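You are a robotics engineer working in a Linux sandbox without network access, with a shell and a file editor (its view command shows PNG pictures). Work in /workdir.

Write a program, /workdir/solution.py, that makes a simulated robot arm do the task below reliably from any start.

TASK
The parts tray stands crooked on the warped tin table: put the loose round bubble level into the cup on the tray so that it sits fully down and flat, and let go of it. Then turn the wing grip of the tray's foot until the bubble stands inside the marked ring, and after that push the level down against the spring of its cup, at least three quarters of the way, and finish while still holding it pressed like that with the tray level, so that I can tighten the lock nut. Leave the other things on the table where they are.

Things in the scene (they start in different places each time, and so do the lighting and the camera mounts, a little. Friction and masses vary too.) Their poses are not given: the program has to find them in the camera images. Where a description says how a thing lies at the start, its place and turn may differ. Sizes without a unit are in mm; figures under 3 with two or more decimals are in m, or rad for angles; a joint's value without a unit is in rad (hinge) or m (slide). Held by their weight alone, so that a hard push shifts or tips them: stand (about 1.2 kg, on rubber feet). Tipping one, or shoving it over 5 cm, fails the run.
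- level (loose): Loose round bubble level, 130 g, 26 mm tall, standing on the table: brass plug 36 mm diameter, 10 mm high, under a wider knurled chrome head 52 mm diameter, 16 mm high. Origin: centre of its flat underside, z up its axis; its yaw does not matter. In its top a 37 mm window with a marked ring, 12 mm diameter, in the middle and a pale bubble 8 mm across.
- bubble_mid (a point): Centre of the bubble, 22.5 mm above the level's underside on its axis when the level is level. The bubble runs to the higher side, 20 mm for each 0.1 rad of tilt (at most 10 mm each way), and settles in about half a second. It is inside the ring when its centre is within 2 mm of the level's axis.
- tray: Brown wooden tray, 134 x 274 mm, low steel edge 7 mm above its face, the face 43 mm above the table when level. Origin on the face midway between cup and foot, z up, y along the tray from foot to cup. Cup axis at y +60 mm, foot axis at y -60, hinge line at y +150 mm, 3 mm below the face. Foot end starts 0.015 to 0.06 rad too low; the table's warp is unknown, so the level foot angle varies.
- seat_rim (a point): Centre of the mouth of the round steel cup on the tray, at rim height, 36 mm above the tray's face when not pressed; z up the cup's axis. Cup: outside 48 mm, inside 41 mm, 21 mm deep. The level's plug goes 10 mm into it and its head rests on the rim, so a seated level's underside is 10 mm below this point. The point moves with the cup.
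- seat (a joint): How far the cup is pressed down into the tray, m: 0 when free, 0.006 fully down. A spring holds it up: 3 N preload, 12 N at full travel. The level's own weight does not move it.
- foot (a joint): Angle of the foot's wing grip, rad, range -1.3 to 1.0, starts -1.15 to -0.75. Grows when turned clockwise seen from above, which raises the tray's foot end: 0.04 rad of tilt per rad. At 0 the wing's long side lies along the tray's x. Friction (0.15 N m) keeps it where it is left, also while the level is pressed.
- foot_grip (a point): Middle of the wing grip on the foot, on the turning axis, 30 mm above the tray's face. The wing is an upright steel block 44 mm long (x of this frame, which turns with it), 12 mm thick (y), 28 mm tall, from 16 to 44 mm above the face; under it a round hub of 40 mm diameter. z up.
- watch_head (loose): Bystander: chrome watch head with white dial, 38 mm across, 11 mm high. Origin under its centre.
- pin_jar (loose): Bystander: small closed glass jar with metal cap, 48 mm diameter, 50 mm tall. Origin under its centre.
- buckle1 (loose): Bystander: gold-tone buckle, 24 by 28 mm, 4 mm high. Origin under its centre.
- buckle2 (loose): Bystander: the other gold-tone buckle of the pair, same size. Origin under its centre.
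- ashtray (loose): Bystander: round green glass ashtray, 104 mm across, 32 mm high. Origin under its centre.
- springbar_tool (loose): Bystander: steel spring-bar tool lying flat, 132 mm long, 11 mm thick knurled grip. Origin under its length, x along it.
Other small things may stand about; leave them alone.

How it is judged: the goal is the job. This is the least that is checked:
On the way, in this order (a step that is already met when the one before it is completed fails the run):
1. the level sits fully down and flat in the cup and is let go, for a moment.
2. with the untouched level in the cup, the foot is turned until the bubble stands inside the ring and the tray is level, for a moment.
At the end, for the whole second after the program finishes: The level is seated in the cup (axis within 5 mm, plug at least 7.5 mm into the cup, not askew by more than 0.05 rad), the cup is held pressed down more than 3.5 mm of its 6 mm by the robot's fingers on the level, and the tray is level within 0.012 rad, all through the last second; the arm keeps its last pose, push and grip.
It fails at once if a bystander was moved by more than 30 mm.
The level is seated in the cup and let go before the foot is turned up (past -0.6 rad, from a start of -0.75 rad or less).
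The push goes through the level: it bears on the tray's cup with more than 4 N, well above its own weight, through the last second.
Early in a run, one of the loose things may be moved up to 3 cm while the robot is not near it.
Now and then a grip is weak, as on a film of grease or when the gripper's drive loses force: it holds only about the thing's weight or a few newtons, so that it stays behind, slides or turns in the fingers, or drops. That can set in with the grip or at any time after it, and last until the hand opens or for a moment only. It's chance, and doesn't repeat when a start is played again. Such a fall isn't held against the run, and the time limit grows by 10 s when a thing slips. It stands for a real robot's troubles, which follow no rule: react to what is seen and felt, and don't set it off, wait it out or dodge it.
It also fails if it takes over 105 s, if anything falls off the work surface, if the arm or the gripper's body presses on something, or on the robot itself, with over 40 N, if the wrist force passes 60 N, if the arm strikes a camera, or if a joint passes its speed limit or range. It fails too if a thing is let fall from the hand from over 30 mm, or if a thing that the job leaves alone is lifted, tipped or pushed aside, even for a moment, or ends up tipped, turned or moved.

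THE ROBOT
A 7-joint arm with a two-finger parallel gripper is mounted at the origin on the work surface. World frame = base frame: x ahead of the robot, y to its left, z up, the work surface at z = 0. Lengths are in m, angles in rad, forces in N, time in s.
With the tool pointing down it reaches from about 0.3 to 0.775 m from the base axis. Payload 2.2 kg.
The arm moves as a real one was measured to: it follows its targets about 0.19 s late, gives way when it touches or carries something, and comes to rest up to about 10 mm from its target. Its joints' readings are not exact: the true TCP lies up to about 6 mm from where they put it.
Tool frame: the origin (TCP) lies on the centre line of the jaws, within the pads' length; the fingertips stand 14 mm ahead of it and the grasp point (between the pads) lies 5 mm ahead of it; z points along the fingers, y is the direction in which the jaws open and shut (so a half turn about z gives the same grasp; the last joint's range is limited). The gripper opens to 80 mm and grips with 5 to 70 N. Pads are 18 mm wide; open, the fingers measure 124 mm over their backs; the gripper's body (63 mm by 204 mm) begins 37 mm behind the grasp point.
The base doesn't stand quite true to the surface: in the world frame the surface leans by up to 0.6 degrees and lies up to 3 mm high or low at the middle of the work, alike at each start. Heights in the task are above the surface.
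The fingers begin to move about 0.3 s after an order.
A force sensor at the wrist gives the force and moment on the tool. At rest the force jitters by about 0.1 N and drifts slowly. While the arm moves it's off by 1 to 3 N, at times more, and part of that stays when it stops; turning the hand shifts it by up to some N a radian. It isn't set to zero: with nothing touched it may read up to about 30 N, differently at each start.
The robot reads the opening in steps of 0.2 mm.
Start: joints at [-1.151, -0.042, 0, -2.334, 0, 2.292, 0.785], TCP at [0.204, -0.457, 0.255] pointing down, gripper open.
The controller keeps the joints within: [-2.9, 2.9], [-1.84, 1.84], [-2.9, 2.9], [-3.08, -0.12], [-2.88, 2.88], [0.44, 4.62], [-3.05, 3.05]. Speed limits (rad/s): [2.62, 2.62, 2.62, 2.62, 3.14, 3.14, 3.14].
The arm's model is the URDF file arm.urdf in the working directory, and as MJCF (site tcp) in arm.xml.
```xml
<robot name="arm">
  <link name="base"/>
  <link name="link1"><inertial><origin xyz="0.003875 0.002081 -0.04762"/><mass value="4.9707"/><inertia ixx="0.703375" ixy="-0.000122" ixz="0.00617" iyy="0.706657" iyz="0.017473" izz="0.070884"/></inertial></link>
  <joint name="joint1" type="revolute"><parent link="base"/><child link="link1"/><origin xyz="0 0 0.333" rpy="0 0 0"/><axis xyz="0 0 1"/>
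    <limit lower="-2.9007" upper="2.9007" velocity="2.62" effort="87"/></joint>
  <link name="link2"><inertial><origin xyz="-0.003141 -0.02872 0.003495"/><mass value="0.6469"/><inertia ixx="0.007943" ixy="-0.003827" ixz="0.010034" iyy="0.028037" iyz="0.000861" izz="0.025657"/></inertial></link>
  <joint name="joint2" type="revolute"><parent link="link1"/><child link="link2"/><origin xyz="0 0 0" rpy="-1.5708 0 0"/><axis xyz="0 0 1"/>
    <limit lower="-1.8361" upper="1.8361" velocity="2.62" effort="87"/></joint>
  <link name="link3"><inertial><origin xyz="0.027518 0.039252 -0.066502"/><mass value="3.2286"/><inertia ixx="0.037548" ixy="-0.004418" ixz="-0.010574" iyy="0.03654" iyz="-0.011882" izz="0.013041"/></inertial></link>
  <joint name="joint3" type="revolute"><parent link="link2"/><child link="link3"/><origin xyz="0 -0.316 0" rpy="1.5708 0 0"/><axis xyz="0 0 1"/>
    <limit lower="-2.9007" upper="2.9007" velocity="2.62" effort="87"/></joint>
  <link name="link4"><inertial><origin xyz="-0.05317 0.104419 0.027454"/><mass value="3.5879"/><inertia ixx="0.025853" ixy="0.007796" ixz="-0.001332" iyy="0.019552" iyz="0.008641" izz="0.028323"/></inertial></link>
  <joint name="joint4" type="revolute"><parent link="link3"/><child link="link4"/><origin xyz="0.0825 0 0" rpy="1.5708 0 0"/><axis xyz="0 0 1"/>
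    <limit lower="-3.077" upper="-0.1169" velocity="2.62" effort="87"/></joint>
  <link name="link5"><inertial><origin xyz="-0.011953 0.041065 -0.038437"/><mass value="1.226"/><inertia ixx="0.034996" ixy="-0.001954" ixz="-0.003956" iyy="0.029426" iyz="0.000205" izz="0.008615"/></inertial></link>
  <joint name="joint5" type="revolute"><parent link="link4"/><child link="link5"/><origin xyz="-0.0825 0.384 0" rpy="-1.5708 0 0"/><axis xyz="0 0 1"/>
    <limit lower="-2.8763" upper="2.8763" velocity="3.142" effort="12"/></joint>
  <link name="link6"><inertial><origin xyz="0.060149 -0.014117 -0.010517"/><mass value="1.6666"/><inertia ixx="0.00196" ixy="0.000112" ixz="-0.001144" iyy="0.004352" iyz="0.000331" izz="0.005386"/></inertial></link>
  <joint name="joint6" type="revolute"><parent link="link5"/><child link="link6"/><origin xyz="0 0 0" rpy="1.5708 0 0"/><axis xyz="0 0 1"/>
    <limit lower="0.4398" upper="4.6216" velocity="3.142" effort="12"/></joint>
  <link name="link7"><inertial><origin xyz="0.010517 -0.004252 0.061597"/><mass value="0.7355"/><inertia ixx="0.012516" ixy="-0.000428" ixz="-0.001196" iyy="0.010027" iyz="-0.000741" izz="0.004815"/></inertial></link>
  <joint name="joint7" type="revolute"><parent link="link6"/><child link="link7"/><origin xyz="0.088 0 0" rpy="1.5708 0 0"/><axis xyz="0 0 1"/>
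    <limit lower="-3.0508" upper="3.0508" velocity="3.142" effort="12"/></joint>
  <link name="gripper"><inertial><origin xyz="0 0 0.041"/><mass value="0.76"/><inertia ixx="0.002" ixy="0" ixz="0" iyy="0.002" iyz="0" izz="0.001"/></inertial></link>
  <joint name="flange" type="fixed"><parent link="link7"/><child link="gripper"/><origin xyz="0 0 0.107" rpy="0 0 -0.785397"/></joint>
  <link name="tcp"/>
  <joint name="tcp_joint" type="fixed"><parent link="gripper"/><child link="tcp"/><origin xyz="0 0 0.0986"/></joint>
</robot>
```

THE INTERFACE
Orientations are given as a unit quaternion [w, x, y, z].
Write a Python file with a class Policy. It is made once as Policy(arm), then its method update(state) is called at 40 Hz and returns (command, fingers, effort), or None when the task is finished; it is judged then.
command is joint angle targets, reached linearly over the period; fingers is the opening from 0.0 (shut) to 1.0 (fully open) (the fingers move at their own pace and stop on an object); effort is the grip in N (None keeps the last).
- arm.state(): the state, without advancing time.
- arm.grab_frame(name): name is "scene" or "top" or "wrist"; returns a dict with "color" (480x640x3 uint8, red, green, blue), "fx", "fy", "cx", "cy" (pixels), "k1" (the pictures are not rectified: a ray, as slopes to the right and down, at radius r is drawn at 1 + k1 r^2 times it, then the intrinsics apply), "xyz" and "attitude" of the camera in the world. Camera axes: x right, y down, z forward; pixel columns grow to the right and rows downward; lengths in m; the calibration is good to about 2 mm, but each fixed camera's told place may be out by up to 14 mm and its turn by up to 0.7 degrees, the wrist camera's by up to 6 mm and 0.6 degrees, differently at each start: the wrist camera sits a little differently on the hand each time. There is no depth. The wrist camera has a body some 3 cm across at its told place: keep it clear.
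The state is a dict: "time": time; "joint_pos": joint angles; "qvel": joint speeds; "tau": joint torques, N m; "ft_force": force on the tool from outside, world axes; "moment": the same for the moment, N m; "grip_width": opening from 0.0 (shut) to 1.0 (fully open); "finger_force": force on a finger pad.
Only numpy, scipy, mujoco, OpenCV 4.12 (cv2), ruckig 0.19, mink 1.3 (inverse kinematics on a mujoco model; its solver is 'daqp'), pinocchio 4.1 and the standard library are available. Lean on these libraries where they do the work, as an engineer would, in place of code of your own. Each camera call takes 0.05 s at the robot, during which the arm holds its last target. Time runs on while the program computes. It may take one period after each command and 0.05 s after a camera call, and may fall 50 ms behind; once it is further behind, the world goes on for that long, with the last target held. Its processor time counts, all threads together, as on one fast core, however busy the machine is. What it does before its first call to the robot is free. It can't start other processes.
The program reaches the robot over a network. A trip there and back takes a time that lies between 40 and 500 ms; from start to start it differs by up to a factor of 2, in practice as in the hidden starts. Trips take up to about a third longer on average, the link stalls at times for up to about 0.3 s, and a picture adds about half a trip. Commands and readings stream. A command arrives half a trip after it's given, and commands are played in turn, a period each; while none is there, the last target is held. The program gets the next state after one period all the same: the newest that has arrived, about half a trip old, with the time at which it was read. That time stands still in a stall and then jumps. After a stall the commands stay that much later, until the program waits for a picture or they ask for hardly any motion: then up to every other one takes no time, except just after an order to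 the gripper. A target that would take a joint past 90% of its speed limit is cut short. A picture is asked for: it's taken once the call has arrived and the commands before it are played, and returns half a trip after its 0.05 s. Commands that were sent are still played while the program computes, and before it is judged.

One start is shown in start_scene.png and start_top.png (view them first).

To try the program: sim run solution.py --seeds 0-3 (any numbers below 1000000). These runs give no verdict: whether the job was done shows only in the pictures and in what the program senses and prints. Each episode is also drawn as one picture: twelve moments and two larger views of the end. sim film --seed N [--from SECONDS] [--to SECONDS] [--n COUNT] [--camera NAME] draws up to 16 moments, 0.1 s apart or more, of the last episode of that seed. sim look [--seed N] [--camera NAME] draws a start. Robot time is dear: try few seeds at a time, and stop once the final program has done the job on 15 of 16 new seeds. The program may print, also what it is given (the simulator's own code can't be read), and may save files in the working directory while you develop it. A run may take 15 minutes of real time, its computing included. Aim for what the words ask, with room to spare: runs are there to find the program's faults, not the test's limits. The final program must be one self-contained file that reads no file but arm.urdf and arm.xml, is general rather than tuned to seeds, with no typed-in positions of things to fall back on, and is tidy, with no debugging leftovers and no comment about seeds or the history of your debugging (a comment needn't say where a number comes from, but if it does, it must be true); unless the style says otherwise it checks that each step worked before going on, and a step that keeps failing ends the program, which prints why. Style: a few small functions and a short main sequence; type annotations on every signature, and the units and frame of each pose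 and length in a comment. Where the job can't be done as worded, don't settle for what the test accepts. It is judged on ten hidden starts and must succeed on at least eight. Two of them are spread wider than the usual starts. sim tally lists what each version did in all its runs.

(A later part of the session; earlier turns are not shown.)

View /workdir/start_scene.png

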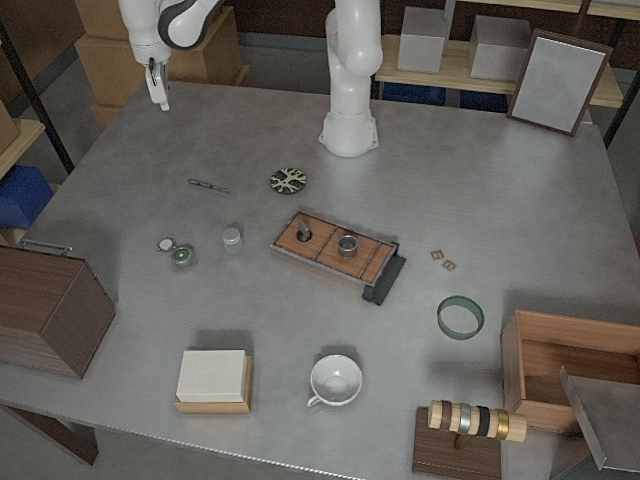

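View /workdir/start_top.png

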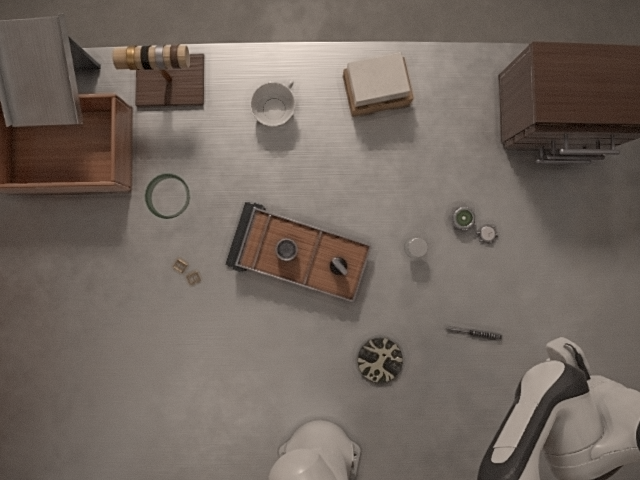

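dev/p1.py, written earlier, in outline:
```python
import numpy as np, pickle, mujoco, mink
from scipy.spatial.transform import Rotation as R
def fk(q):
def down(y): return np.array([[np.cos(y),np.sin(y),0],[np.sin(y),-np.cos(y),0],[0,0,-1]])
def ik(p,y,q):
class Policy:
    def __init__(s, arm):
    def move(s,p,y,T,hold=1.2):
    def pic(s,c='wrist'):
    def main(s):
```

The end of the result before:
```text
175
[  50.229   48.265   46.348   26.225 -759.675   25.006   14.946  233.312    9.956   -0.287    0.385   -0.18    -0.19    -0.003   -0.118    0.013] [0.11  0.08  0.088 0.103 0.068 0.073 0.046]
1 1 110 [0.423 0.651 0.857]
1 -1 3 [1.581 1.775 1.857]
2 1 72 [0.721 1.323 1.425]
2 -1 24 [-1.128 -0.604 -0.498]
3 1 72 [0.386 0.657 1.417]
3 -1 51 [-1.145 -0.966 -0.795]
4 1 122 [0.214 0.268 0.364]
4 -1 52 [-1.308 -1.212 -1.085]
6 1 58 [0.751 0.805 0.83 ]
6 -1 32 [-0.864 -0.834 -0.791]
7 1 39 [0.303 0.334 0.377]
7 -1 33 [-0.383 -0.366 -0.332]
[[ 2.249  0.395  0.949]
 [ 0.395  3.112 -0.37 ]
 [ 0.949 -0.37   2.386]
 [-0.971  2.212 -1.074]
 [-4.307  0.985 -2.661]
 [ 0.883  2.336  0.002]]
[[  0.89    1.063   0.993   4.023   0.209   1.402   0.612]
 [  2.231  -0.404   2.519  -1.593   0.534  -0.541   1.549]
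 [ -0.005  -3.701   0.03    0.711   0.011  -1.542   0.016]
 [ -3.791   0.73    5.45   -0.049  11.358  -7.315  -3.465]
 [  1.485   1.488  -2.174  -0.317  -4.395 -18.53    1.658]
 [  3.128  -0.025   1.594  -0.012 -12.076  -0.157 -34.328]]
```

```bash
cd /workdir; python -c "
import pickle,cv2,numpy as np
l,f=pickle.load(open('data/p1.pkl','rb'))
im=[x['color'][...,::-1] for x in f]
def z(i,u,v,s=80,g=1): return cv2.resize(np.clip(im[i][v-s:v+s,u-s:u+s]*float(g),0,255).astype(np.uint8),(640,640),interpolation=cv2.INTER_CUBIC)
cv2.imwrite('/tmp/a.png',np.vstack([np.hstack([z(2,328,138),z(3,332,295,90),z(5,350,172)]),np.hstack([z(1,170,400,80,1.3),z(1,540,400,80,1.3),z(7,355,210)]),np.hstack([z(8,360,400,80,1.3),z(8,360,300),z(0,170,400,80,2)])]))"
```

View /tmp/a.png

View /workdir/pics/film_2_0.png

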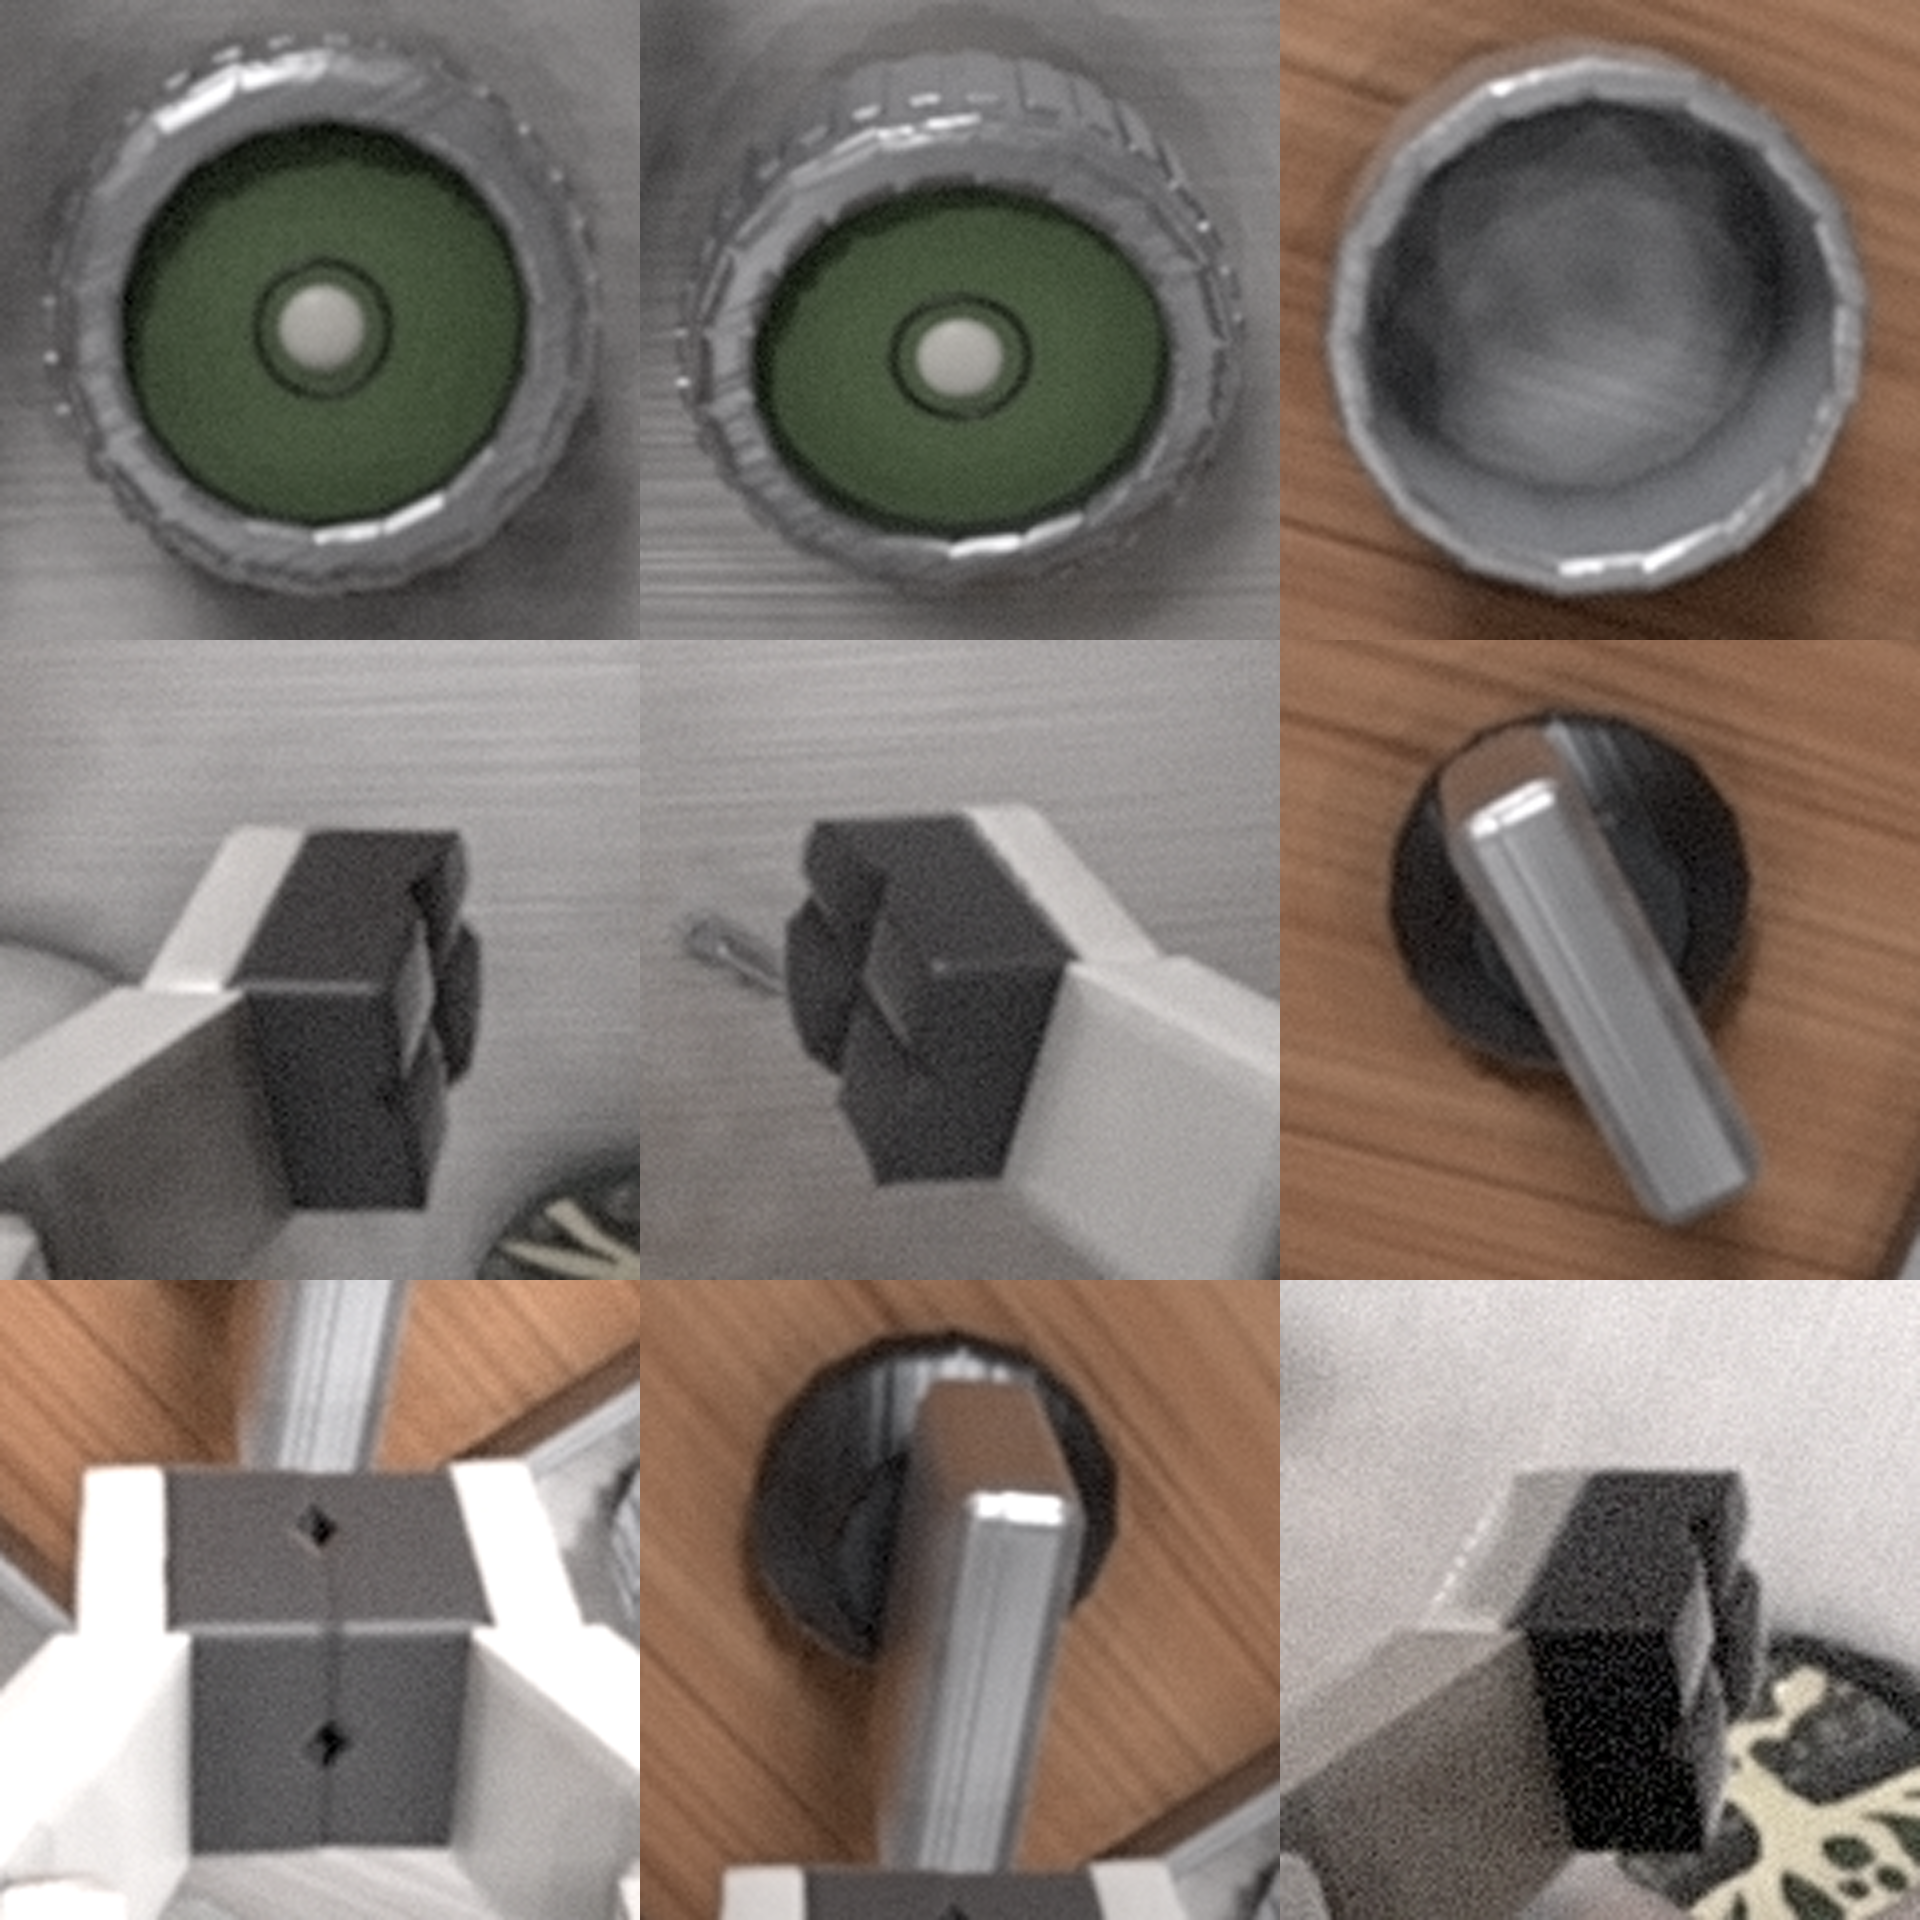

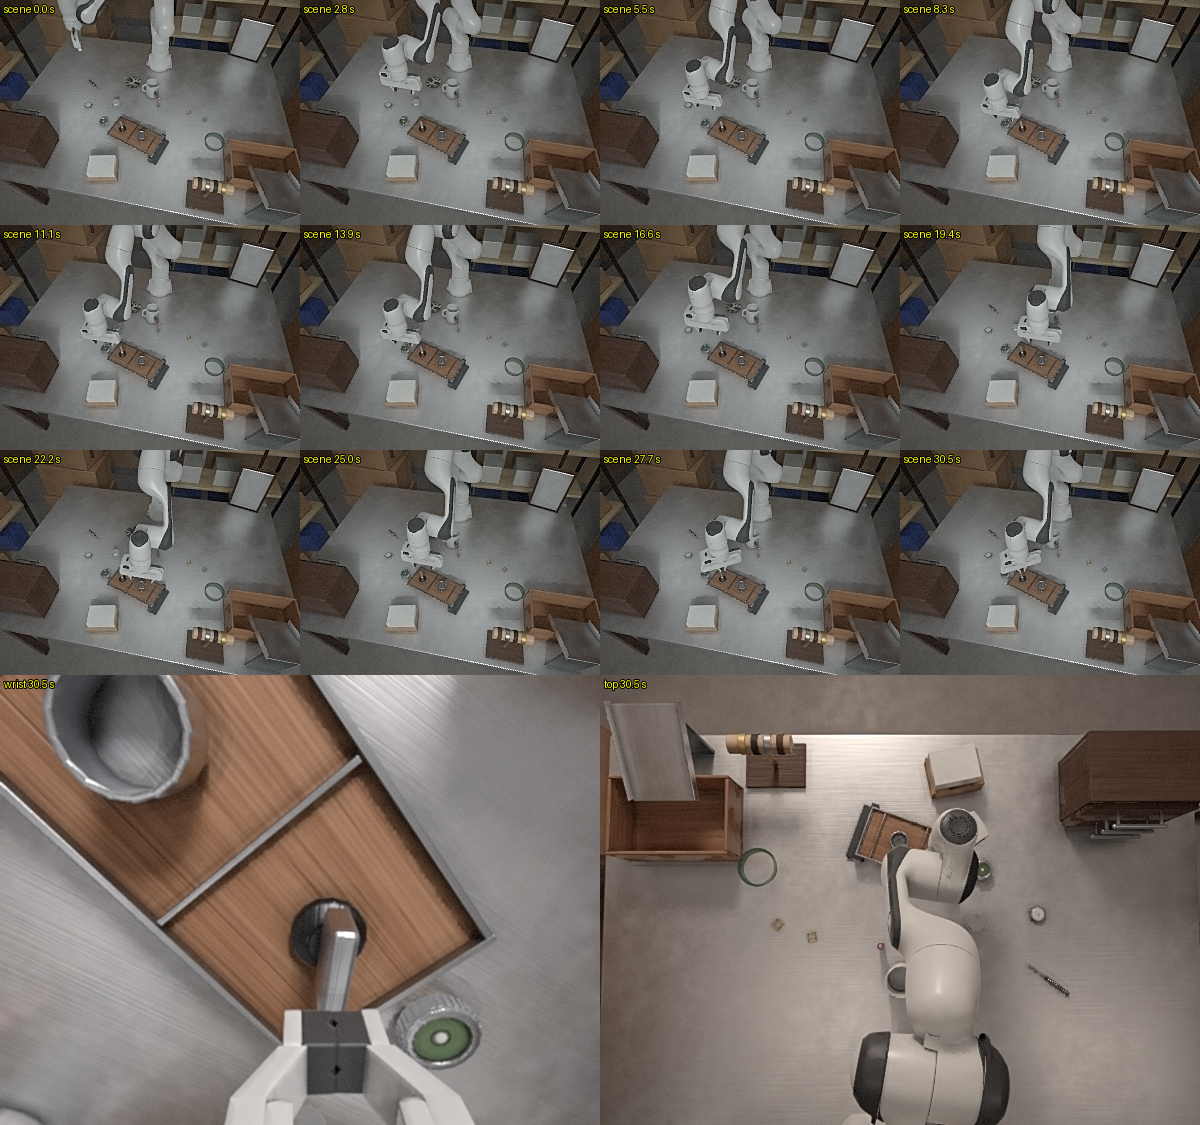

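```bash
cd /workdir; cat > dev/a.py <<'E'
import pickle,sys; sys.path.insert(0,'dev')
from p1 import *; import cv2
from scipy.optimize import least_squares
np.set_printoptions(precision=3,suppress=True,linewidth=170)
l,fr=pickle.load(open('data/p1.pkl','rb')); w=fr[1]
p,Rt=fk(w['st']['joint_pos']); Rc=Rt.T@R.from_quat(w['attitude'],scalar_first=True).as_matrix(); t=Rt.T@(w['xyz']-p)
def proj(P,Rc,t,w=w):
    c=(P-t)@Rc; s=c[:,:2]/c[:,2:]; s=s*(1+w['k1']*(s**2).sum(1,keepdims=True)); return s*w['fx']+[w['cx'],w['cy']]
Z=lambda u,v,u0,v0,c,r:(u0-80+(u-640*c+.5)/4-.5, v0-80+(v-640*r+.5)/4-.5)
uv=np.array([Z(305,832,170,400,0,1),Z(225,985,170,400,0,1),Z(293,1207,170,400,0,1),Z(960,815,540,400,1,1),Z(1072,962,540,400,1,1),Z(1003,1177,540,400,1,1),
 Z(162,1470,360,400,0,2),Z(168,1630,360,400,0,2),Z(190,1853,360,400,0,2),Z(452,1465,360,400,0,2),Z(495,1625,360,400,0,2),Z(457,1845,360,400,0,2)])
def f(x):
    wd,hx,zr,w2=x[6:]; P=[]
    for o in (40,0):
        for s in (-1,1): P+=[[hx,s*(o+wd),14],[hx,s*(o+wd),zr],[-hx,s*(o+w2),zr]]
    return np.r_[(proj(np.array(P)/1e3,R.from_rotvec(x[3:6]*np.pi/180).as_matrix()@Rc,t+x[:3]/1e3)-uv).ravel(),x[3:6]/.35*.5,x[:3]/4*.5]
r=least_squares(f,[0,0,0,0,0,0,9,9,-4,9]); print(r.x,r.fun)
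dx=r.x
def cam(w):
    p,Rt=fk(w['st']['joint_pos']); return Rt@R.from_rotvec(dx[3:6]*np.pi/180).as_matrix()@Rc, p+Rt@(t+dx[:3]/1e3)
def tri(obs):
    r=least_squares(lambda P:np.concatenate([proj(P[None]/1e3,*cam(fr[i]))[0]-u for i,u in obs]),[550,0,50]); return r.x,r.fun
print('bubble',tri([(1,(324.5,83.5)),(2,(328,139)),(3,(332,305)),(4,(558,247)),(7,(558,232)),(8,(484,397))]))
print('stick top',tri([(1,(0,372)),(4,(214,480))]), 'stick base',tri([(1,(22,346)),(4,(224,437))]))
print('corner',tri([(1,(198,180)),(2,(131,290)),(4,(457,322)),(7,(410,345))]),tri([(3,(197,62)),(4,(541,147)),(7,(527,80)),(8,(548,280))]))
print(tri([(4,(66,212)),(5,(83,236)),(6,(86,358))]))
print('cup',tri([(4,(234,168)),(5,(350,172)),(6,(352,328))]))
E
python dev/a.py
```

```text
[ 3.873 -4.709  5.599 -0.84   0.531 -0.153  9.328  8.673 -0.335  8.267] [ 0.807 -0.376  0.744  0.428 -0.379 -0.021  0.243 -0.633  2.071 -0.579 -1.225 -0.141  0.331  0.45   0.024  0.144 -1.501 -0.454 -0.434  0.827  0.036  0.077 -0.773  0.205
 -1.2    0.759 -0.218  0.484 -0.589  0.7  ]
bubble (array([ 578.536, -216.976,   21.929]), array([-0.252, -1.546,  2.466, -4.75 , -0.   , -4.295, -3.18 ,  6.982, -1.575,  5.189, -1.919,  4.67 ]))
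stick top (array([365.759,  46.129,  23.332]), array([-2.302,  5.39 ,  2.217, -6.036])) stick base (array([373.005,  45.761, -11.754]), array([ 0.449, -1.03 , -0.454,  1.145]))
corner (array([ 524.939, -141.317,   38.019]), array([ 0.045, -1.114,  1.179, -6.153, -3.656,  8.352,  1.129,  3.33 ])) (array([ 650.893, -183.349,   34.743]), array([  1.683, -10.946,  -3.439,   9.364,   0.142,   8.536,  -4.671,   3.307]))
(array([612.914, 120.711,  46.065]), array([-1.787,  1.636,  1.844, -1.295, -0.607,  0.138]))
cup (array([646.732,   5.491,  72.003]), array([-1.757, -0.641,  1.566,  1.428, -0.437, -1.023]))
```

```bash
cd /workdir; cat >> dev/a.py <<'E'
O=[[(1,(324.5,83.5)),(2,(328,139)),(3,(332,305)),(4,(558,247)),(7,(558,232)),(8,(484,397))],[(1,(198,180)),(2,(131,290)),(4,(457,322)),(7,(410,345))],[(3,(197,62)),(4,(541,147)),(7,(527,80)),(8,(548,280))],[(4,(66,212)),(5,(83,236)),(6,(86,358))],[(4,(234,168)),(5,(350,172)),(6,(352,328))]]
# refine bubble
for k,(i,u) in enumerate(O[0]):
    g=fr[i]['color'][...,2].astype(float); u=np.array(u,int); s=14 if i in(2,3) else 9
    pt=g[u[1]-s:u[1]+s+1,u[0]-s:u[0]+s+1]; m=pt>(pt.max()+pt.min())/2; yy,xx=np.nonzero(m); O[0][k]=(i,(u[0]-s+xx.mean(),u[1]-s+yy.mean()))
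print(O[0])
for useq in (0,1):
  def g(x):
    out=[]
    for k,obs in enumerate(O):
        for i,u in obs:
            p,Rt=fk(fr[i]['st']['joint_pos']+useq*x[6:13]/1e3)
            out.append(proj(x[None,14+3*k:17+3*k]/1e3,Rt@R.from_rotvec(x[3:6]*np.pi/180).as_matrix()@Rc,p+Rt@(t+x[:3]/1e3),dict(w,fx=w['fx']*(1+x[13]/100)))[0]-u)
    return np.r_[np.concatenate(out),x[:3]/5,x[3:6]/1,x[6:13]/5,x[13]/1]
  r=least_squares(g,np.r_[np.zeros(14),np.tile([570,-100,40],5)]); print(r.x,'\n',r.fun[:40])
E
python dev/a.py | tail -12
```

```text
corner (array([ 524.939, -141.317,   38.019]), array([ 0.045, -1.114,  1.179, -6.153, -3.656,  8.352,  1.129,  3.33 ])) (array([ 650.893, -183.349,   34.743]), array([  1.683, -10.946,  -3.439,   9.364,   0.142,   8.536,  -4.671,   3.307]))
(array([612.914, 120.711,  46.065]), array([-1.787,  1.636,  1.844, -1.295, -0.607,  0.138]))
cup (array([646.732,   5.491,  72.003]), array([-1.757, -0.641,  1.566,  1.428, -0.437, -1.023]))
[(1, (np.float64(324.24285714285713), np.float64(82.35))), (2, (np.float64(327.8805970149254), np.float64(138.84179104477613))), (3, (np.float64(331.40193704600483), np.float64(304.9491525423729))), (4, (np.float64(558.1111111111111), np.float64(246.48888888888888))), (7, (np.float64(557.0279329608938), np.float64(231.87150837988827))), (8, (np.float64(484.51824817518246), np.float64(396.54014598540147)))]
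[   9.862    1.871    2.658    0.035   -0.799    1.593    0.       0.       0.       0.       0.      -0.      -0.      -0.937  579.059 -219.661   24.37   527.017
 -141.634   42.912  653.56  -187.426   36.932  619.372  118.926   55.186  650.145    2.858   78.62 ] 
 [-0.225  0.02  -0.231  0.897 -0.066 -0.529  0.441 -0.639  0.071  0.225  0.419  0.006 -0.393  0.355  0.043 -0.675 -0.752  1.29   0.816 -0.334 -0.083 -0.659  0.466 -0.564
  0.349  1.317 -0.697 -0.166  0.206  0.835 -1.06  -0.739  0.926  0.157 -0.602 -1.435 -0.461  1.371  0.842 -0.46 ]
[   8.138    0.753    1.17    -0.141   -0.448    1.406   -0.002    2.374    0.617   -3.666    1.93    -3.402    2.121   -0.612  575.097 -217.339   22.539  523.375
 -139.744   41.505  649.324 -185.331   35.075  614.854  119.922   52.214  645.835    3.916   76.003] 
 [ 0.133 -0.082 -0.039  0.576 -0.17  -0.167  0.086 -0.65  -0.163 -0.063  0.317  0.259 -0.139  0.217 -0.035 -0.77  -0.886  1.502  0.794 -0.24  -0.103 -0.336  0.364 -0.556
  0.415  0.938 -0.518 -0.304  0.296  1.012 -1.12  -0.906  0.923  0.204 -0.383 -1.27  -0.604  1.136  0.846 -0.327]
```

```bash
cd /workdir; cat > dev/base.py <<'E'
from __future__ import annotations

from collections.abc import Callable, Generator
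from dataclasses import dataclass, replace
from typing import Any

import cv2
import mink
import mujoco
import numpy as np
import ruckig
from scipy.optimize import least_squares
from scipy.spatial.transform import Rotation

Array = np.ndarray
Steps = Generator[None, None, Any]
PERIOD = 0.025
UP = np.array([0.0, 0.0, 1.0])
JOINT_STIFFNESS = np.diag([40.0, 30.0, 50.0, 25.0, 35.0, 25.0, 10.0])
TOOL_STIFFNESS = np.diag([400.0, 400.0, 400.0, 15.0, 15.0, 15.0])
JOINT_FRICTION = np.array([0.45, 0.9, 0.7, 0.7, 0.5, 0.7, 0.3])

def heading(yaw):
    return np.array([np.cos(yaw), np.sin(yaw), 0.0])

def pointing_down(yaw):
    return np.column_stack([heading(yaw), heading(yaw - np.pi / 2), -UP])

@dataclass
class View:
    rgb: Array
    focal: Array
    centre: Array
    k1: float
    position: Array
    rotation: Array

    @staticmethod
    def of(frame):
        return View(frame["color"].astype(np.float32), np.array([frame["fx"], frame["fy"]]),
                    np.array([frame["cx"], frame["cy"]]), frame["k1"], np.array(frame["xyz"]),
                    Rotation.from_quat(frame["attitude"], scalar_first=True).as_matrix())

    def project(self, points):
        local = (points - self.position) @ self.rotation
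        slopes = local[..., :2] / np.maximum(local[..., 2:], 1e-3)
        radius2 = np.minimum((slopes**2).sum(-1, keepdims=True), 2.0)
        return slopes * (1 + self.k1 * radius2) * self.focal + self.centre

def sample(image, pixels):
    return cv2.remap(image, pixels.astype(np.float32), None, cv2.INTER_LINEAR, borderMode=cv2.BORDER_REPLICATE)

def fit_outline(view, shade, outline, spread, reach):
    x = np.zeros(len(spread))
    shade = cv2.GaussianBlur(shade, (0, 0), 0.8)
    for span in (reach, reach / 2, 4, 3):
        edge, beside = view.project(outline(x * spread))
        normal = (beside - edge) / np.linalg.norm(beside - edge, axis=1, keepdims=True)
        steps = np.arange(-span - 1, span + 1.01, 0.25)
        profile = sample(shade, edge[:, None] + steps[:, None] * normal[:, None])
        rise = profile[:, 8:] - profile[:, :-8]
        found = edge + steps[4 + rise.argmax(1), None] * normal
        def misfit(y):
            return ((view.project(outline(y * spread)[0]) - found) * normal).sum(1)
        x = least_squares(lambda y: np.r_[misfit(y), y], x, loss="cauchy", f_scale=max(span / 4, 1), max_nfev=8).x
    return x * spread, float(np.mean((abs(misfit(x)) < 1.2) & (rise.max(1) > 0.08)))

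def circle(centre, radius):
    angles = np.linspace(0, 2 * np.pi, 96, endpoint=False)
    rays = np.column_stack([np.cos(angles), np.sin(angles), 0 * angles])
    return centre + radius * np.stack([rays, 1.02 * rays])

class Robot:
    def __init__(self, arm):
        self.arm = arm
        self.model = mujoco.MjModel.from_xml_path("arm.xml")
        self.sensed = mink.Configuration(self.model)
        self.planned = mink.Configuration(self.model)
        self.reach = mink.FrameTask("tcp", "site", 1.0, 1.0)
        self.posture = mink.PostureTask(self.model, [0, 0, 0.02, 0, 0, 0, 0])
        self.posture.set_target(np.zeros(7))
        self.state = arm.state()
        self.planned.update(self.state["joint_pos"])
        position, rotation = self.tool()
        self.pose = np.r_[position, np.arctan2(rotation[1, 0], rotation[0, 0])]
        self.trim = np.zeros(7)
        self.goal = self.planned.q
        self.drag = np.zeros(7)
        self.push = 0.0
        self.opening, self.effort = 0.08, 40.0
        self.delay = 0.3

    def tool(self):
        self.sensed.update(self.state["joint_pos"])
        pose = self.sensed.get_transform_frame_to_world("tcp", "site")
        return pose.translation(), pose.rotation().as_matrix()

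    def command(self):
        self.reach.set_target(mink.SE3.from_rotation_and_translation(mink.SO3.from_matrix(pointing_down(self.pose[3])), self.pose[:3]))
        for _ in range(2):
            self.planned.integrate_inplace(mink.solve_ik(self.planned, [self.reach, self.posture], 1.0, "daqp", 1e-6), 1.0)
        goal = self.planned.q + self.trim
        self.drag = np.clip(self.drag + (goal - self.goal) / 0.001, -1, 1)
        self.goal = goal
        jacobian = self.planned.get_frame_jacobian("tcp", "site")
        stiffness = JOINT_STIFFNESS + jacobian.T @ TOOL_STIFFNESS @ jacobian
        torque = JOINT_FRICTION * self.drag + jacobian[2] * self.push
        return goal + np.linalg.solve(stiffness, torque), self.opening / 0.08, self.effort

    def move(self, position, yaw, speed=0.35):
        plan, path = ruckig.InputParameter(4), ruckig.Trajectory(4)
        plan.current_position, plan.target_position = self.pose, [*position, yaw]
        plan.max_velocity, plan.max_acceleration, plan.max_jerk = [speed] * 3 + [1.4], [0.7] * 3 + [3.0], [4.0] * 3 + [15.0]
        plan.synchronization = ruckig.Synchronization.Phase
        ruckig.Ruckig(4).calculate(plan, path)
        for t in np.arange(PERIOD, path.duration + PERIOD, PERIOD):
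            self.pose = np.array(path.at_time(min(t, path.duration))[0])
            yield

    def wait(self, seconds):
        end = self.state["time"] + seconds
        while self.state["time"] < end:
            yield

    def rest(self):
        yield from self.wait(self.delay + 0.25)
        end = self.state["time"] + 1.0
        while abs(self.state["qvel"]).max() > 0.008 and self.state["time"] < end:
            yield

    def settle(self, tolerance):
        for _ in range(5):
            yield from self.rest()
            err = self.tool()[0] - self.pose[:3]
            print('   ', round(self.state['time'],2), np.round(err*1e3,1), np.round(1e3*(self.state['joint_pos']-self.planned.q),1))
            if np.linalg.norm(err) < tolerance:
                return
            step = (self.planned.q - self.state["joint_pos"]) / 4
            for _ in range(4):
                self.trim += step
                yield
E
cat > dev/p2.py <<'E'
import pickle
exec(open('dev/base.py').read().replace('@dataclass','').replace('    rgb: Array\n','    def __init__(s,*a): s.rgb,s.focal,s.centre,s.k1,s.position,s.rotation=a\n    rgb: Array\n'))
class Policy:
    def __init__(s, arm):
        s.r=Robot(arm); s.log=[]; s.fr=[]; s.gen=s.main()
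    def pic(s,c='wrist'):
        f=s.r.arm.grab_frame(c); f['st']=s.r.arm.state(); s.fr.append(f); return f
    def main(s):
        r=s.r
        t=s.pic('top'); s.pic('scene'); s.pic()
        v=View.of(t)
        def back(uv,z): return np.r_[least_squares(lambda p:v.project(np.r_[p,z])-uv,[.5,0]).x,0]
        L=back([457,215],.022); C=back([244,177],.079); W=back([294,163],.08); print(L,C,W)
        yield from r.move(L+[0,0,.2],0)
        yield from r.settle(.0008); s.pic()
        for P,b,side,z,y in [(L,.07,0,.1,0),(L,.06,0,.1,1.2),(L,.06,0,.1,-1.3),(L,0,0,.1,-1.3),(L,.0,0,.06,0),(L,.05,.06,.12,0),(L,.05,-.06,.12,0),(L,0,0,.2,0),(C,.06,0,.135,0),(C,0,0,.135,0),(C,.06,0,.135,1.5),(W,.07,0,.135,0),(W,.02,0,.135,1.)]:
            yield from r.move(P-b*heading(y)+side*heading(y+1.57)+z*UP,y)
            yield from r.settle(.001); s.pic()
        pickle.dump((s.log,s.fr),open('data/p2.pkl','wb'))
    def update(s, st):
        s.r.state=st
        try: next(s.gen)
        except StopIteration: return None
        c=s.r.command(); s.log.append((st,c[0],s.r.pose.copy(),s.r.planned.q))
        return c
E
sim run dev/p2.py --seeds 1; python -c "
import pickle,cv2,numpy as np
l,f=pickle.load(open('data/p2.pkl','rb'))
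im=[x['color'][...,::-1] for x in f[1:]]
cv2.imwrite('/tmp/a.png',cv2.resize(np.vstack([np.hstack(im[4*r:4*r+4]) for r in range(4)]),None,fx=.75,fy=.75,interpolation=cv2.INTER_AREA))"
```

View /tmp/a.png

```text
seed 1: ran (56.74 s)
  peaks (forces smoothed over 0.04 s; joint_speed as a share of its limit): {'wrist_N': 1.6, 'joint_speed': 0.48}
  printed:
    [ 0.54580781 -0.30211097  0.        ] [0.63361971 0.17962843 0.        ] [0.66197364 0.06858114 0.        ]
        3.36 [2.9 0.4 0.6] [ 3.9  4.3 -1.   7.7  0.  -0.8  4.9]
        4.03 [ 0.5 -0.8  0.4] [ 0.3  1.3 -1.1  3.1  0.  -1.1 -0.8]
        4.67 [-0.5  1.1 -0.3] [-1.3 -1.2  2.5 -2.2  0.  -1.1 -1.1]
        5.34 [-1.1  0.2 -0.1] [-1.6 -1.8  1.  -2.8  0.  -1.1 -1.1]
        5.98 [-1.   0.   0.1] [-1.7 -1.8  0.9 -2.3  0.  -1.1 -1.1]
        8.01 [-0.3 -1.4 -3.9] [ 4.1  9.7 -5.9  2.6  0.   7.4  2. ]
        8.74 [3.9 0.4 5.5] [-0.  -8.2  4.1  2.3  0.   0.3  1.7]
        9.43 [-1.7  0.3 -0.5] [-0.8 -1.3 -0.4 -2.7  0.  -2.8 -0.3]
        10.11 [-1.8  0.3 -0.6] [-0.8 -1.1 -0.4 -2.7  0.  -2.8 -0.4]
        10.77 [-0.7 -0.4  0.3] [-0.8 -1.1 -0.4 -0.2  0.  -2.8 -0.4]
        13.34 [ 1.1 -0.2  0.6] [ 1.2  0.3 -0.4  1.8  0.   1.3  1. ]
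        14.02 [ 1.1 -0.3  0.7] [ 1.1  0.3 -0.4  2.   0.   1.2 -0.4]
        14.67 [-0.  -0.1 -0.2] [-0.2  0.3  0.1 -0.3  0.   1.2 -0.4]
        18.2 [-1.5  1.2 -1.9] [-6.1  2.2  6.5 -0.3  0.  -5.6 -4.8]
        18.88 [-0.7 -1.  -0.1] [-0.2 -0.1 -1.6 -0.4  0.  -0.4 -0.5]
        19.54 [-0.3 -0.3  0. ] [ 1.  -0.3 -1.6 -0.4  0.  -0.4  0.1]
        21.32 [-0.2 -1.1  0.5] [-2.2 -1.   0.4 -0.6  0.   2.1  1.9]
        21.96 [0.9 1.3 0.6] [ 1.7 -0.9  0.8  0.2  0.  -0.9  1.6]
        22.58 [ 0.2  0.5 -0. ] [ 2.   0.  -1.1  0.2  0.  -0.9  1.3]
        25.26 [-1.   0.9  0.1] [ 2.  -2.3 -1.5 -3.   0.  -2.6  1.9]
        25.92 [-0.2  0.3  0.4] [ 2.  -1.3 -1.5 -0.9  0.  -1.  -0.2]
        27.88 [2.9 0.2 1.8] [-0.3 -0.4  2.8  3.4  0.   4.1 -3. ]
        28.52 [-0.9 -2.  -0.1] [-0.2 -0.4 -3.4 -1.9 -0.   4.1 -1.8]
        29.18 [-0.6  1.1 -0.5] [-0.1 -0.4  1.3 -1.9  0.  -0.8  0.6]
        29.86 [-0.   0.9 -0.1] [-0.1 -0.4  1.4 -0.6  0.  -1.   0.6]
        31.82 [-1.4 -2.6 -1.7] [-0.8  4.9 -3.8  3.4  0.  -0.3  0.6]
        32.48 [2.8 1.7 0.4] [-0.8  1.9  5.5  4.1  0.  -1.   0.6]
        33.15 [-1.2 -0.3 -0.6] [-0.4  0.  -1.  -1.3  0.  -1.   0.6]
        33.78 [-0.4  0.9 -0.3] [ 1.9 -0.7 -1.  -1.7  0.  -1.   0.7]
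        34.43 [-0.2  0.9 -0.2] [ 2.1 -0.8 -1.  -1.6  0.  -1.   0.6]
        36.36 [3.7 2.2 5.5] [-0.1 -6.   6.   4.3  0.  -1.3  1. ]
        37.07 [-4.4 -3.  -5.1] [ 0.   5.7 -7.6 -3.2  0.  -1.5  1. ]
        37.77 [ 1.1  1.  -0. ] [ 0.2  0.4  2.1 -0.   0.   2.7 -0.3]
        38.4 [ 0.4 -1.2  0.6] [ 0.2  0.1 -1.5  1.1 -0.   2.7 -0.7]
        39.07 [ 0.6 -0.9  0.6] [ 0.2  0.1 -0.9  1.1  0.   2.7 -0.8]
        42.28 [-1.7  0.8 -1. ] [-11.9   0.3  13.3  -1.2   0.   -3.8  -1.9]
        43.03 [-0.3 -3.3 -0.9] [  5.6   0.3 -10.3  -0.8   0.   -4.1  -1.9]
        43.68 [-0.4  0.8 -0.1] [ 5.2  0.3 -3.6  0.8  0.  -2.1 -0.8]
        45.6 [0.9 0.6 0.9] [ 2.2 -0.9 -1.7 -0.4  0.   5.   0.8]
        46.25 [0.1 0.3 0.7] [ 2.1 -0.9 -1.7  0.5 -0.  -1.1  0.8]
        49.04 [0.6 0.6 0.1] [ 0.5  1.4  0.3  2.4  0.  -0.3  2.4]
        51.84 [ 0.   0.8 -0.1] [ 1.1  0.9  0.3  1.5  0.  -1.9 -2.7]
        54.27 [0.4 0.6 0.9] [ 0.3 -1.3  0.5 -0.2  0.   1.5  2.4]
        54.93 [-0.1  0.6  0.2] [ 0.3 -0.4  0.6 -0.1  0.  -0.3 -0.3]
seed 1 drawn, picture: /workdir/pics/film_3_1.png
1 run
```

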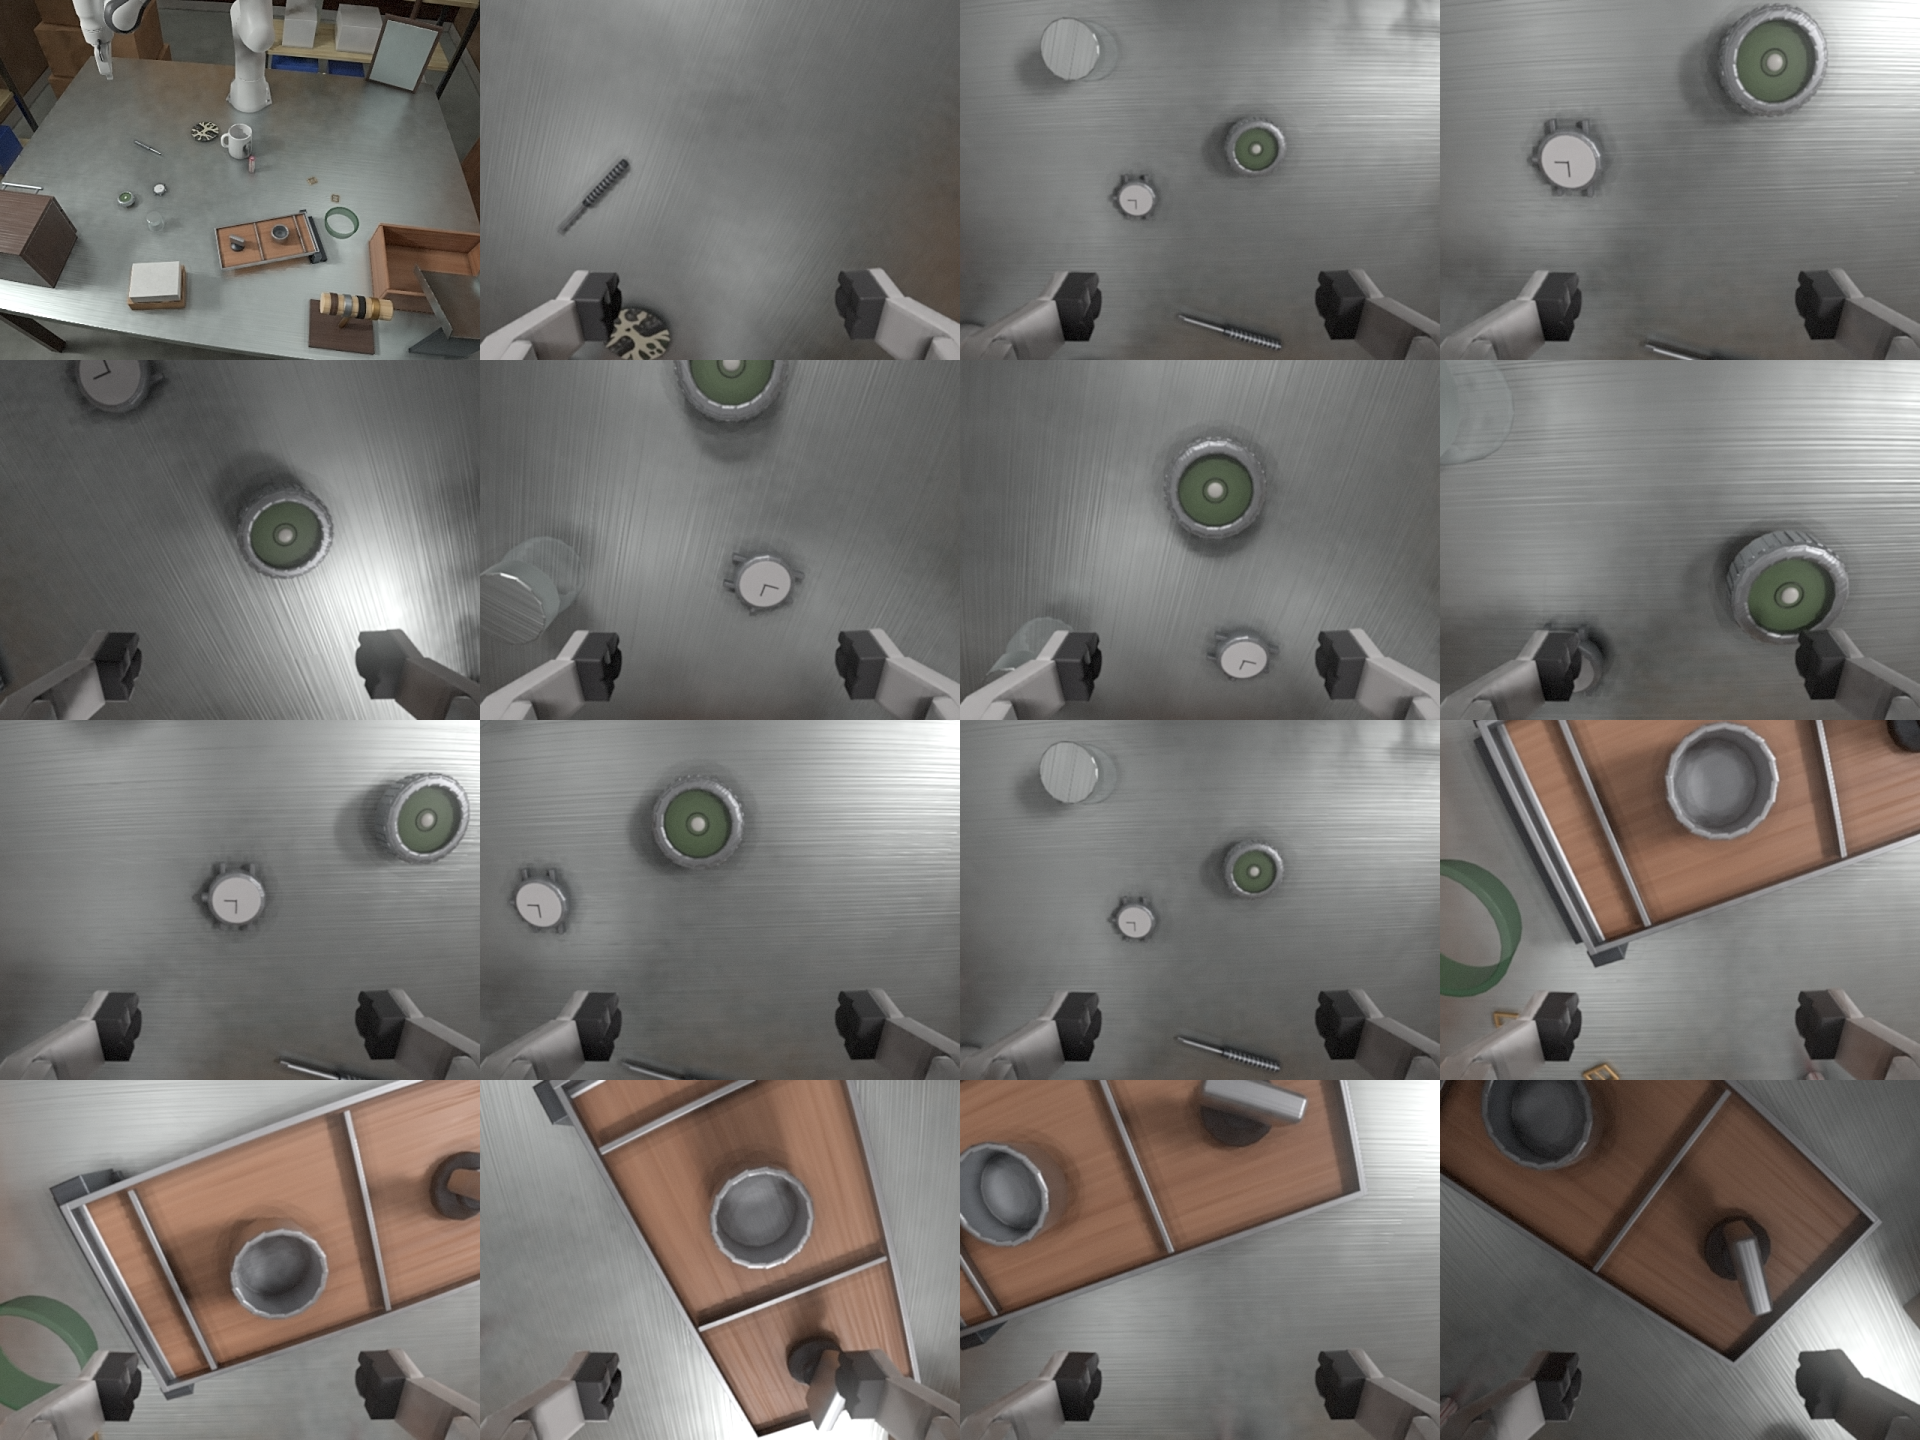

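```bash
cd /workdir; cat > dev/b.py <<'E'
import pickle,sys; sys.path.insert(0,'dev')
from base import *; from p1 import fk
R=Rotation
np.set_printoptions(precision=2,suppress=True,linewidth=170)
def load(n): return pickle.load(open(f'data/{n}.pkl','rb'))
l,fr=load('p2')
w=fr[2]; p,Rt=fk(w['st']['joint_pos']); Rc=Rt.T@View.of(w).rotation; t=Rt.T@(w['xyz']-p); print(t*1e3,R.from_matrix(Rc).as_rotvec()*57.3,w['fx'],w['cx'],w['cy'],w['k1'])
def green(rgb): return (rgb[...,1]-np.maximum(rgb[...,0],rgb[...,2]))/(rgb.sum(-1)+30)
def coarse(v,z,g):
    m=(cv2.GaussianBlur(g,(0,0),2)>.03).astype(np.uint8); n,lab,st,c=cv2.connectedComponentsWithStats(m); uv=c[1+st[1:,4].argmax()]
    return np.r_[least_squares(lambda p:v.project(np.r_[p,z])-uv,v.position[:2]).x,z]
obs=[]
for i in (3,4,5,7,8,9,10,11):
    v=View.of(fr[i]); c=coarse(v,.022,green(v.rgb))
    x,q=fit_outline(v,np.log(v.rgb[...,2]+15),lambda x:circle(c+x,.0185),np.array([.005,.005,.01]),12)
    u=v.project(c+x); s=int(v.focal[0]*.0058/np.linalg.norm(c-v.position)); ui=u.round().astype(int)
    pt=v.rgb[ui[1]-s:ui[1]+s+1,ui[0]-s:ui[0]+s+1,2]; yy,xx=np.nonzero(pt>(np.percentile(pt,85)+np.percentile(pt,20))/2); b=ui-s+[xx.mean(),yy.mean()]
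    print(i,(c+x)*1e3,q,u,b-u); obs.append((i,0,u,np.linalg.norm(c+x-v.position)))
for i,uv in ((12,(376,82)),(13,(372,257)),(14,(375,183)),(15,(48,152))):
    v=View.of(fr[i]); c=np.r_[least_squares(lambda p:v.project(np.r_[p,.075])-uv,v.position[:2]).x,.075]
    x,q=fit_outline(v,(v.rgb[...,0]-v.rgb[...,2])/(v.rgb.sum(-1)+30)*4,lambda x:circle(c+x,.024),np.array([.005,.005,.01]),12)
    print(i,(c+x)*1e3,q)
    if i<15: obs.append((i,1,v.project(c+x),np.linalg.norm(c+x-v.position)))
for useq in (0,1):
  def g(x):
    out=[]
    for i,k,u,d in obs:
        p,Rt=fk(fr[i]['st']['joint_pos']+useq*x[6:13]/1e3); v=replace(View.of(fr[i]),position=p+Rt@(t+x[:3]/1e3),rotation=Rt@R.from_rotvec(x[3:6]*np.pi/180).as_matrix()@Rc)
        P=x[15+3*k:18+3*k]/1e3; out.append(np.r_[(v.project(P)-u)*d/.41,1e3*(np.linalg.norm(P-v.position)-d*(1+x[13+k]/100))*.5])
    return np.r_[np.concatenate(out),x[:3]/20,x[3:6]/4,x[6:13]/20]
  r=least_squares(g,np.r_[np.zeros(15),570,-300,20,650,200,70]); print(r.x,'\n',r.fun[:3*len(obs)].reshape(-1,3).T)
E
python dev/b.py
```

```text
[ 71.94  -6.53 -79.22] [-15.6  -15.56  89.03] 408.8538788052654 318.811985281388 234.78017284368434 -0.07648396246527156
3 [ 551.48 -343.07   32.95] 1.0 [395.22 198.82] [-0.27 -0.47]
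4 [ 549.3  -340.34   32.36] 0.8333333333333334 [448.17  82.37] [-1.58  0.18]
5 [ 541.05 -334.05   33.69] 0.19791666666666666 [355.44 211.67] [-0.07  1.02]
7 [ 555.48 -342.05   29.82] 0.9895833333333334 [340.29 175.07] [-0.51 -2.27]
8 [ 551.11 -341.9    30.32] 0.7916666666666666 [468.73 316.83] [-1.86 -3.19]
9 [ 538.87 -349.56    4.88] 0.19791666666666666 [555.46 154.83] [ 0.85 -2.74]
10 [ 547.83 -342.9    30.88] 1.0 [289.81 139.01] [ 0.83 -0.64]
11 [ 551.24 -343.31   32.31] 1.0 [392.73 202.16] [-0.29 -0.69]
12 [646.54 168.79  77.8 ] 0.9166666666666666
13 [645.75 166.87  77.76] 0.8229166666666666
14 [645.98 159.03  76.45] 0.9583333333333334
15 [643.37 168.06  78.18] 0.4583333333333333
[   2.1     3.06    0.72   -0.13   -0.55   -1.18   -0.      0.      0.     -0.     -0.     -0.     -0.      2.66   -4.06  548.1  -345.94   22.51  648.61  163.62   82.51] 
 [[ -4.16  -0.87   4.71   3.65  -4.07   4.51  -0.61  -3.26   2.68  -0.66  -0.68]
 [  1.51   3.08   5.57  -2.2    0.18  -4.88  -0.87   1.28  -0.89   0.47  -2.1 ]
 [  2.06   2.68   4.99   1.42   2.47 -12.96   1.8    1.48   0.25   0.45  -0.72]]
[   7.86    0.71    9.89   -0.68   -2.71   -2.29   -0.07   15.66  -20.39   36.68   26.94   12.37   -3.17    3.06   -5.17  557.59 -366.54   22.35  668.96  156.99   83.78] 
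 [[ -3.11  -2.47   5.05   3.7   -3.2    3.4   -2.01  -2.24   2.67  -0.57   0.03]
 [  1.43   2.94   5.66  -3.24   0.24  -3.7   -1.86   1.17  -0.22   0.44  -2.23]
 [  2.67   2.22   4.6    0.37   2.46 -12.55   1.1    2.09   0.09   0.54  -0.65]]
```

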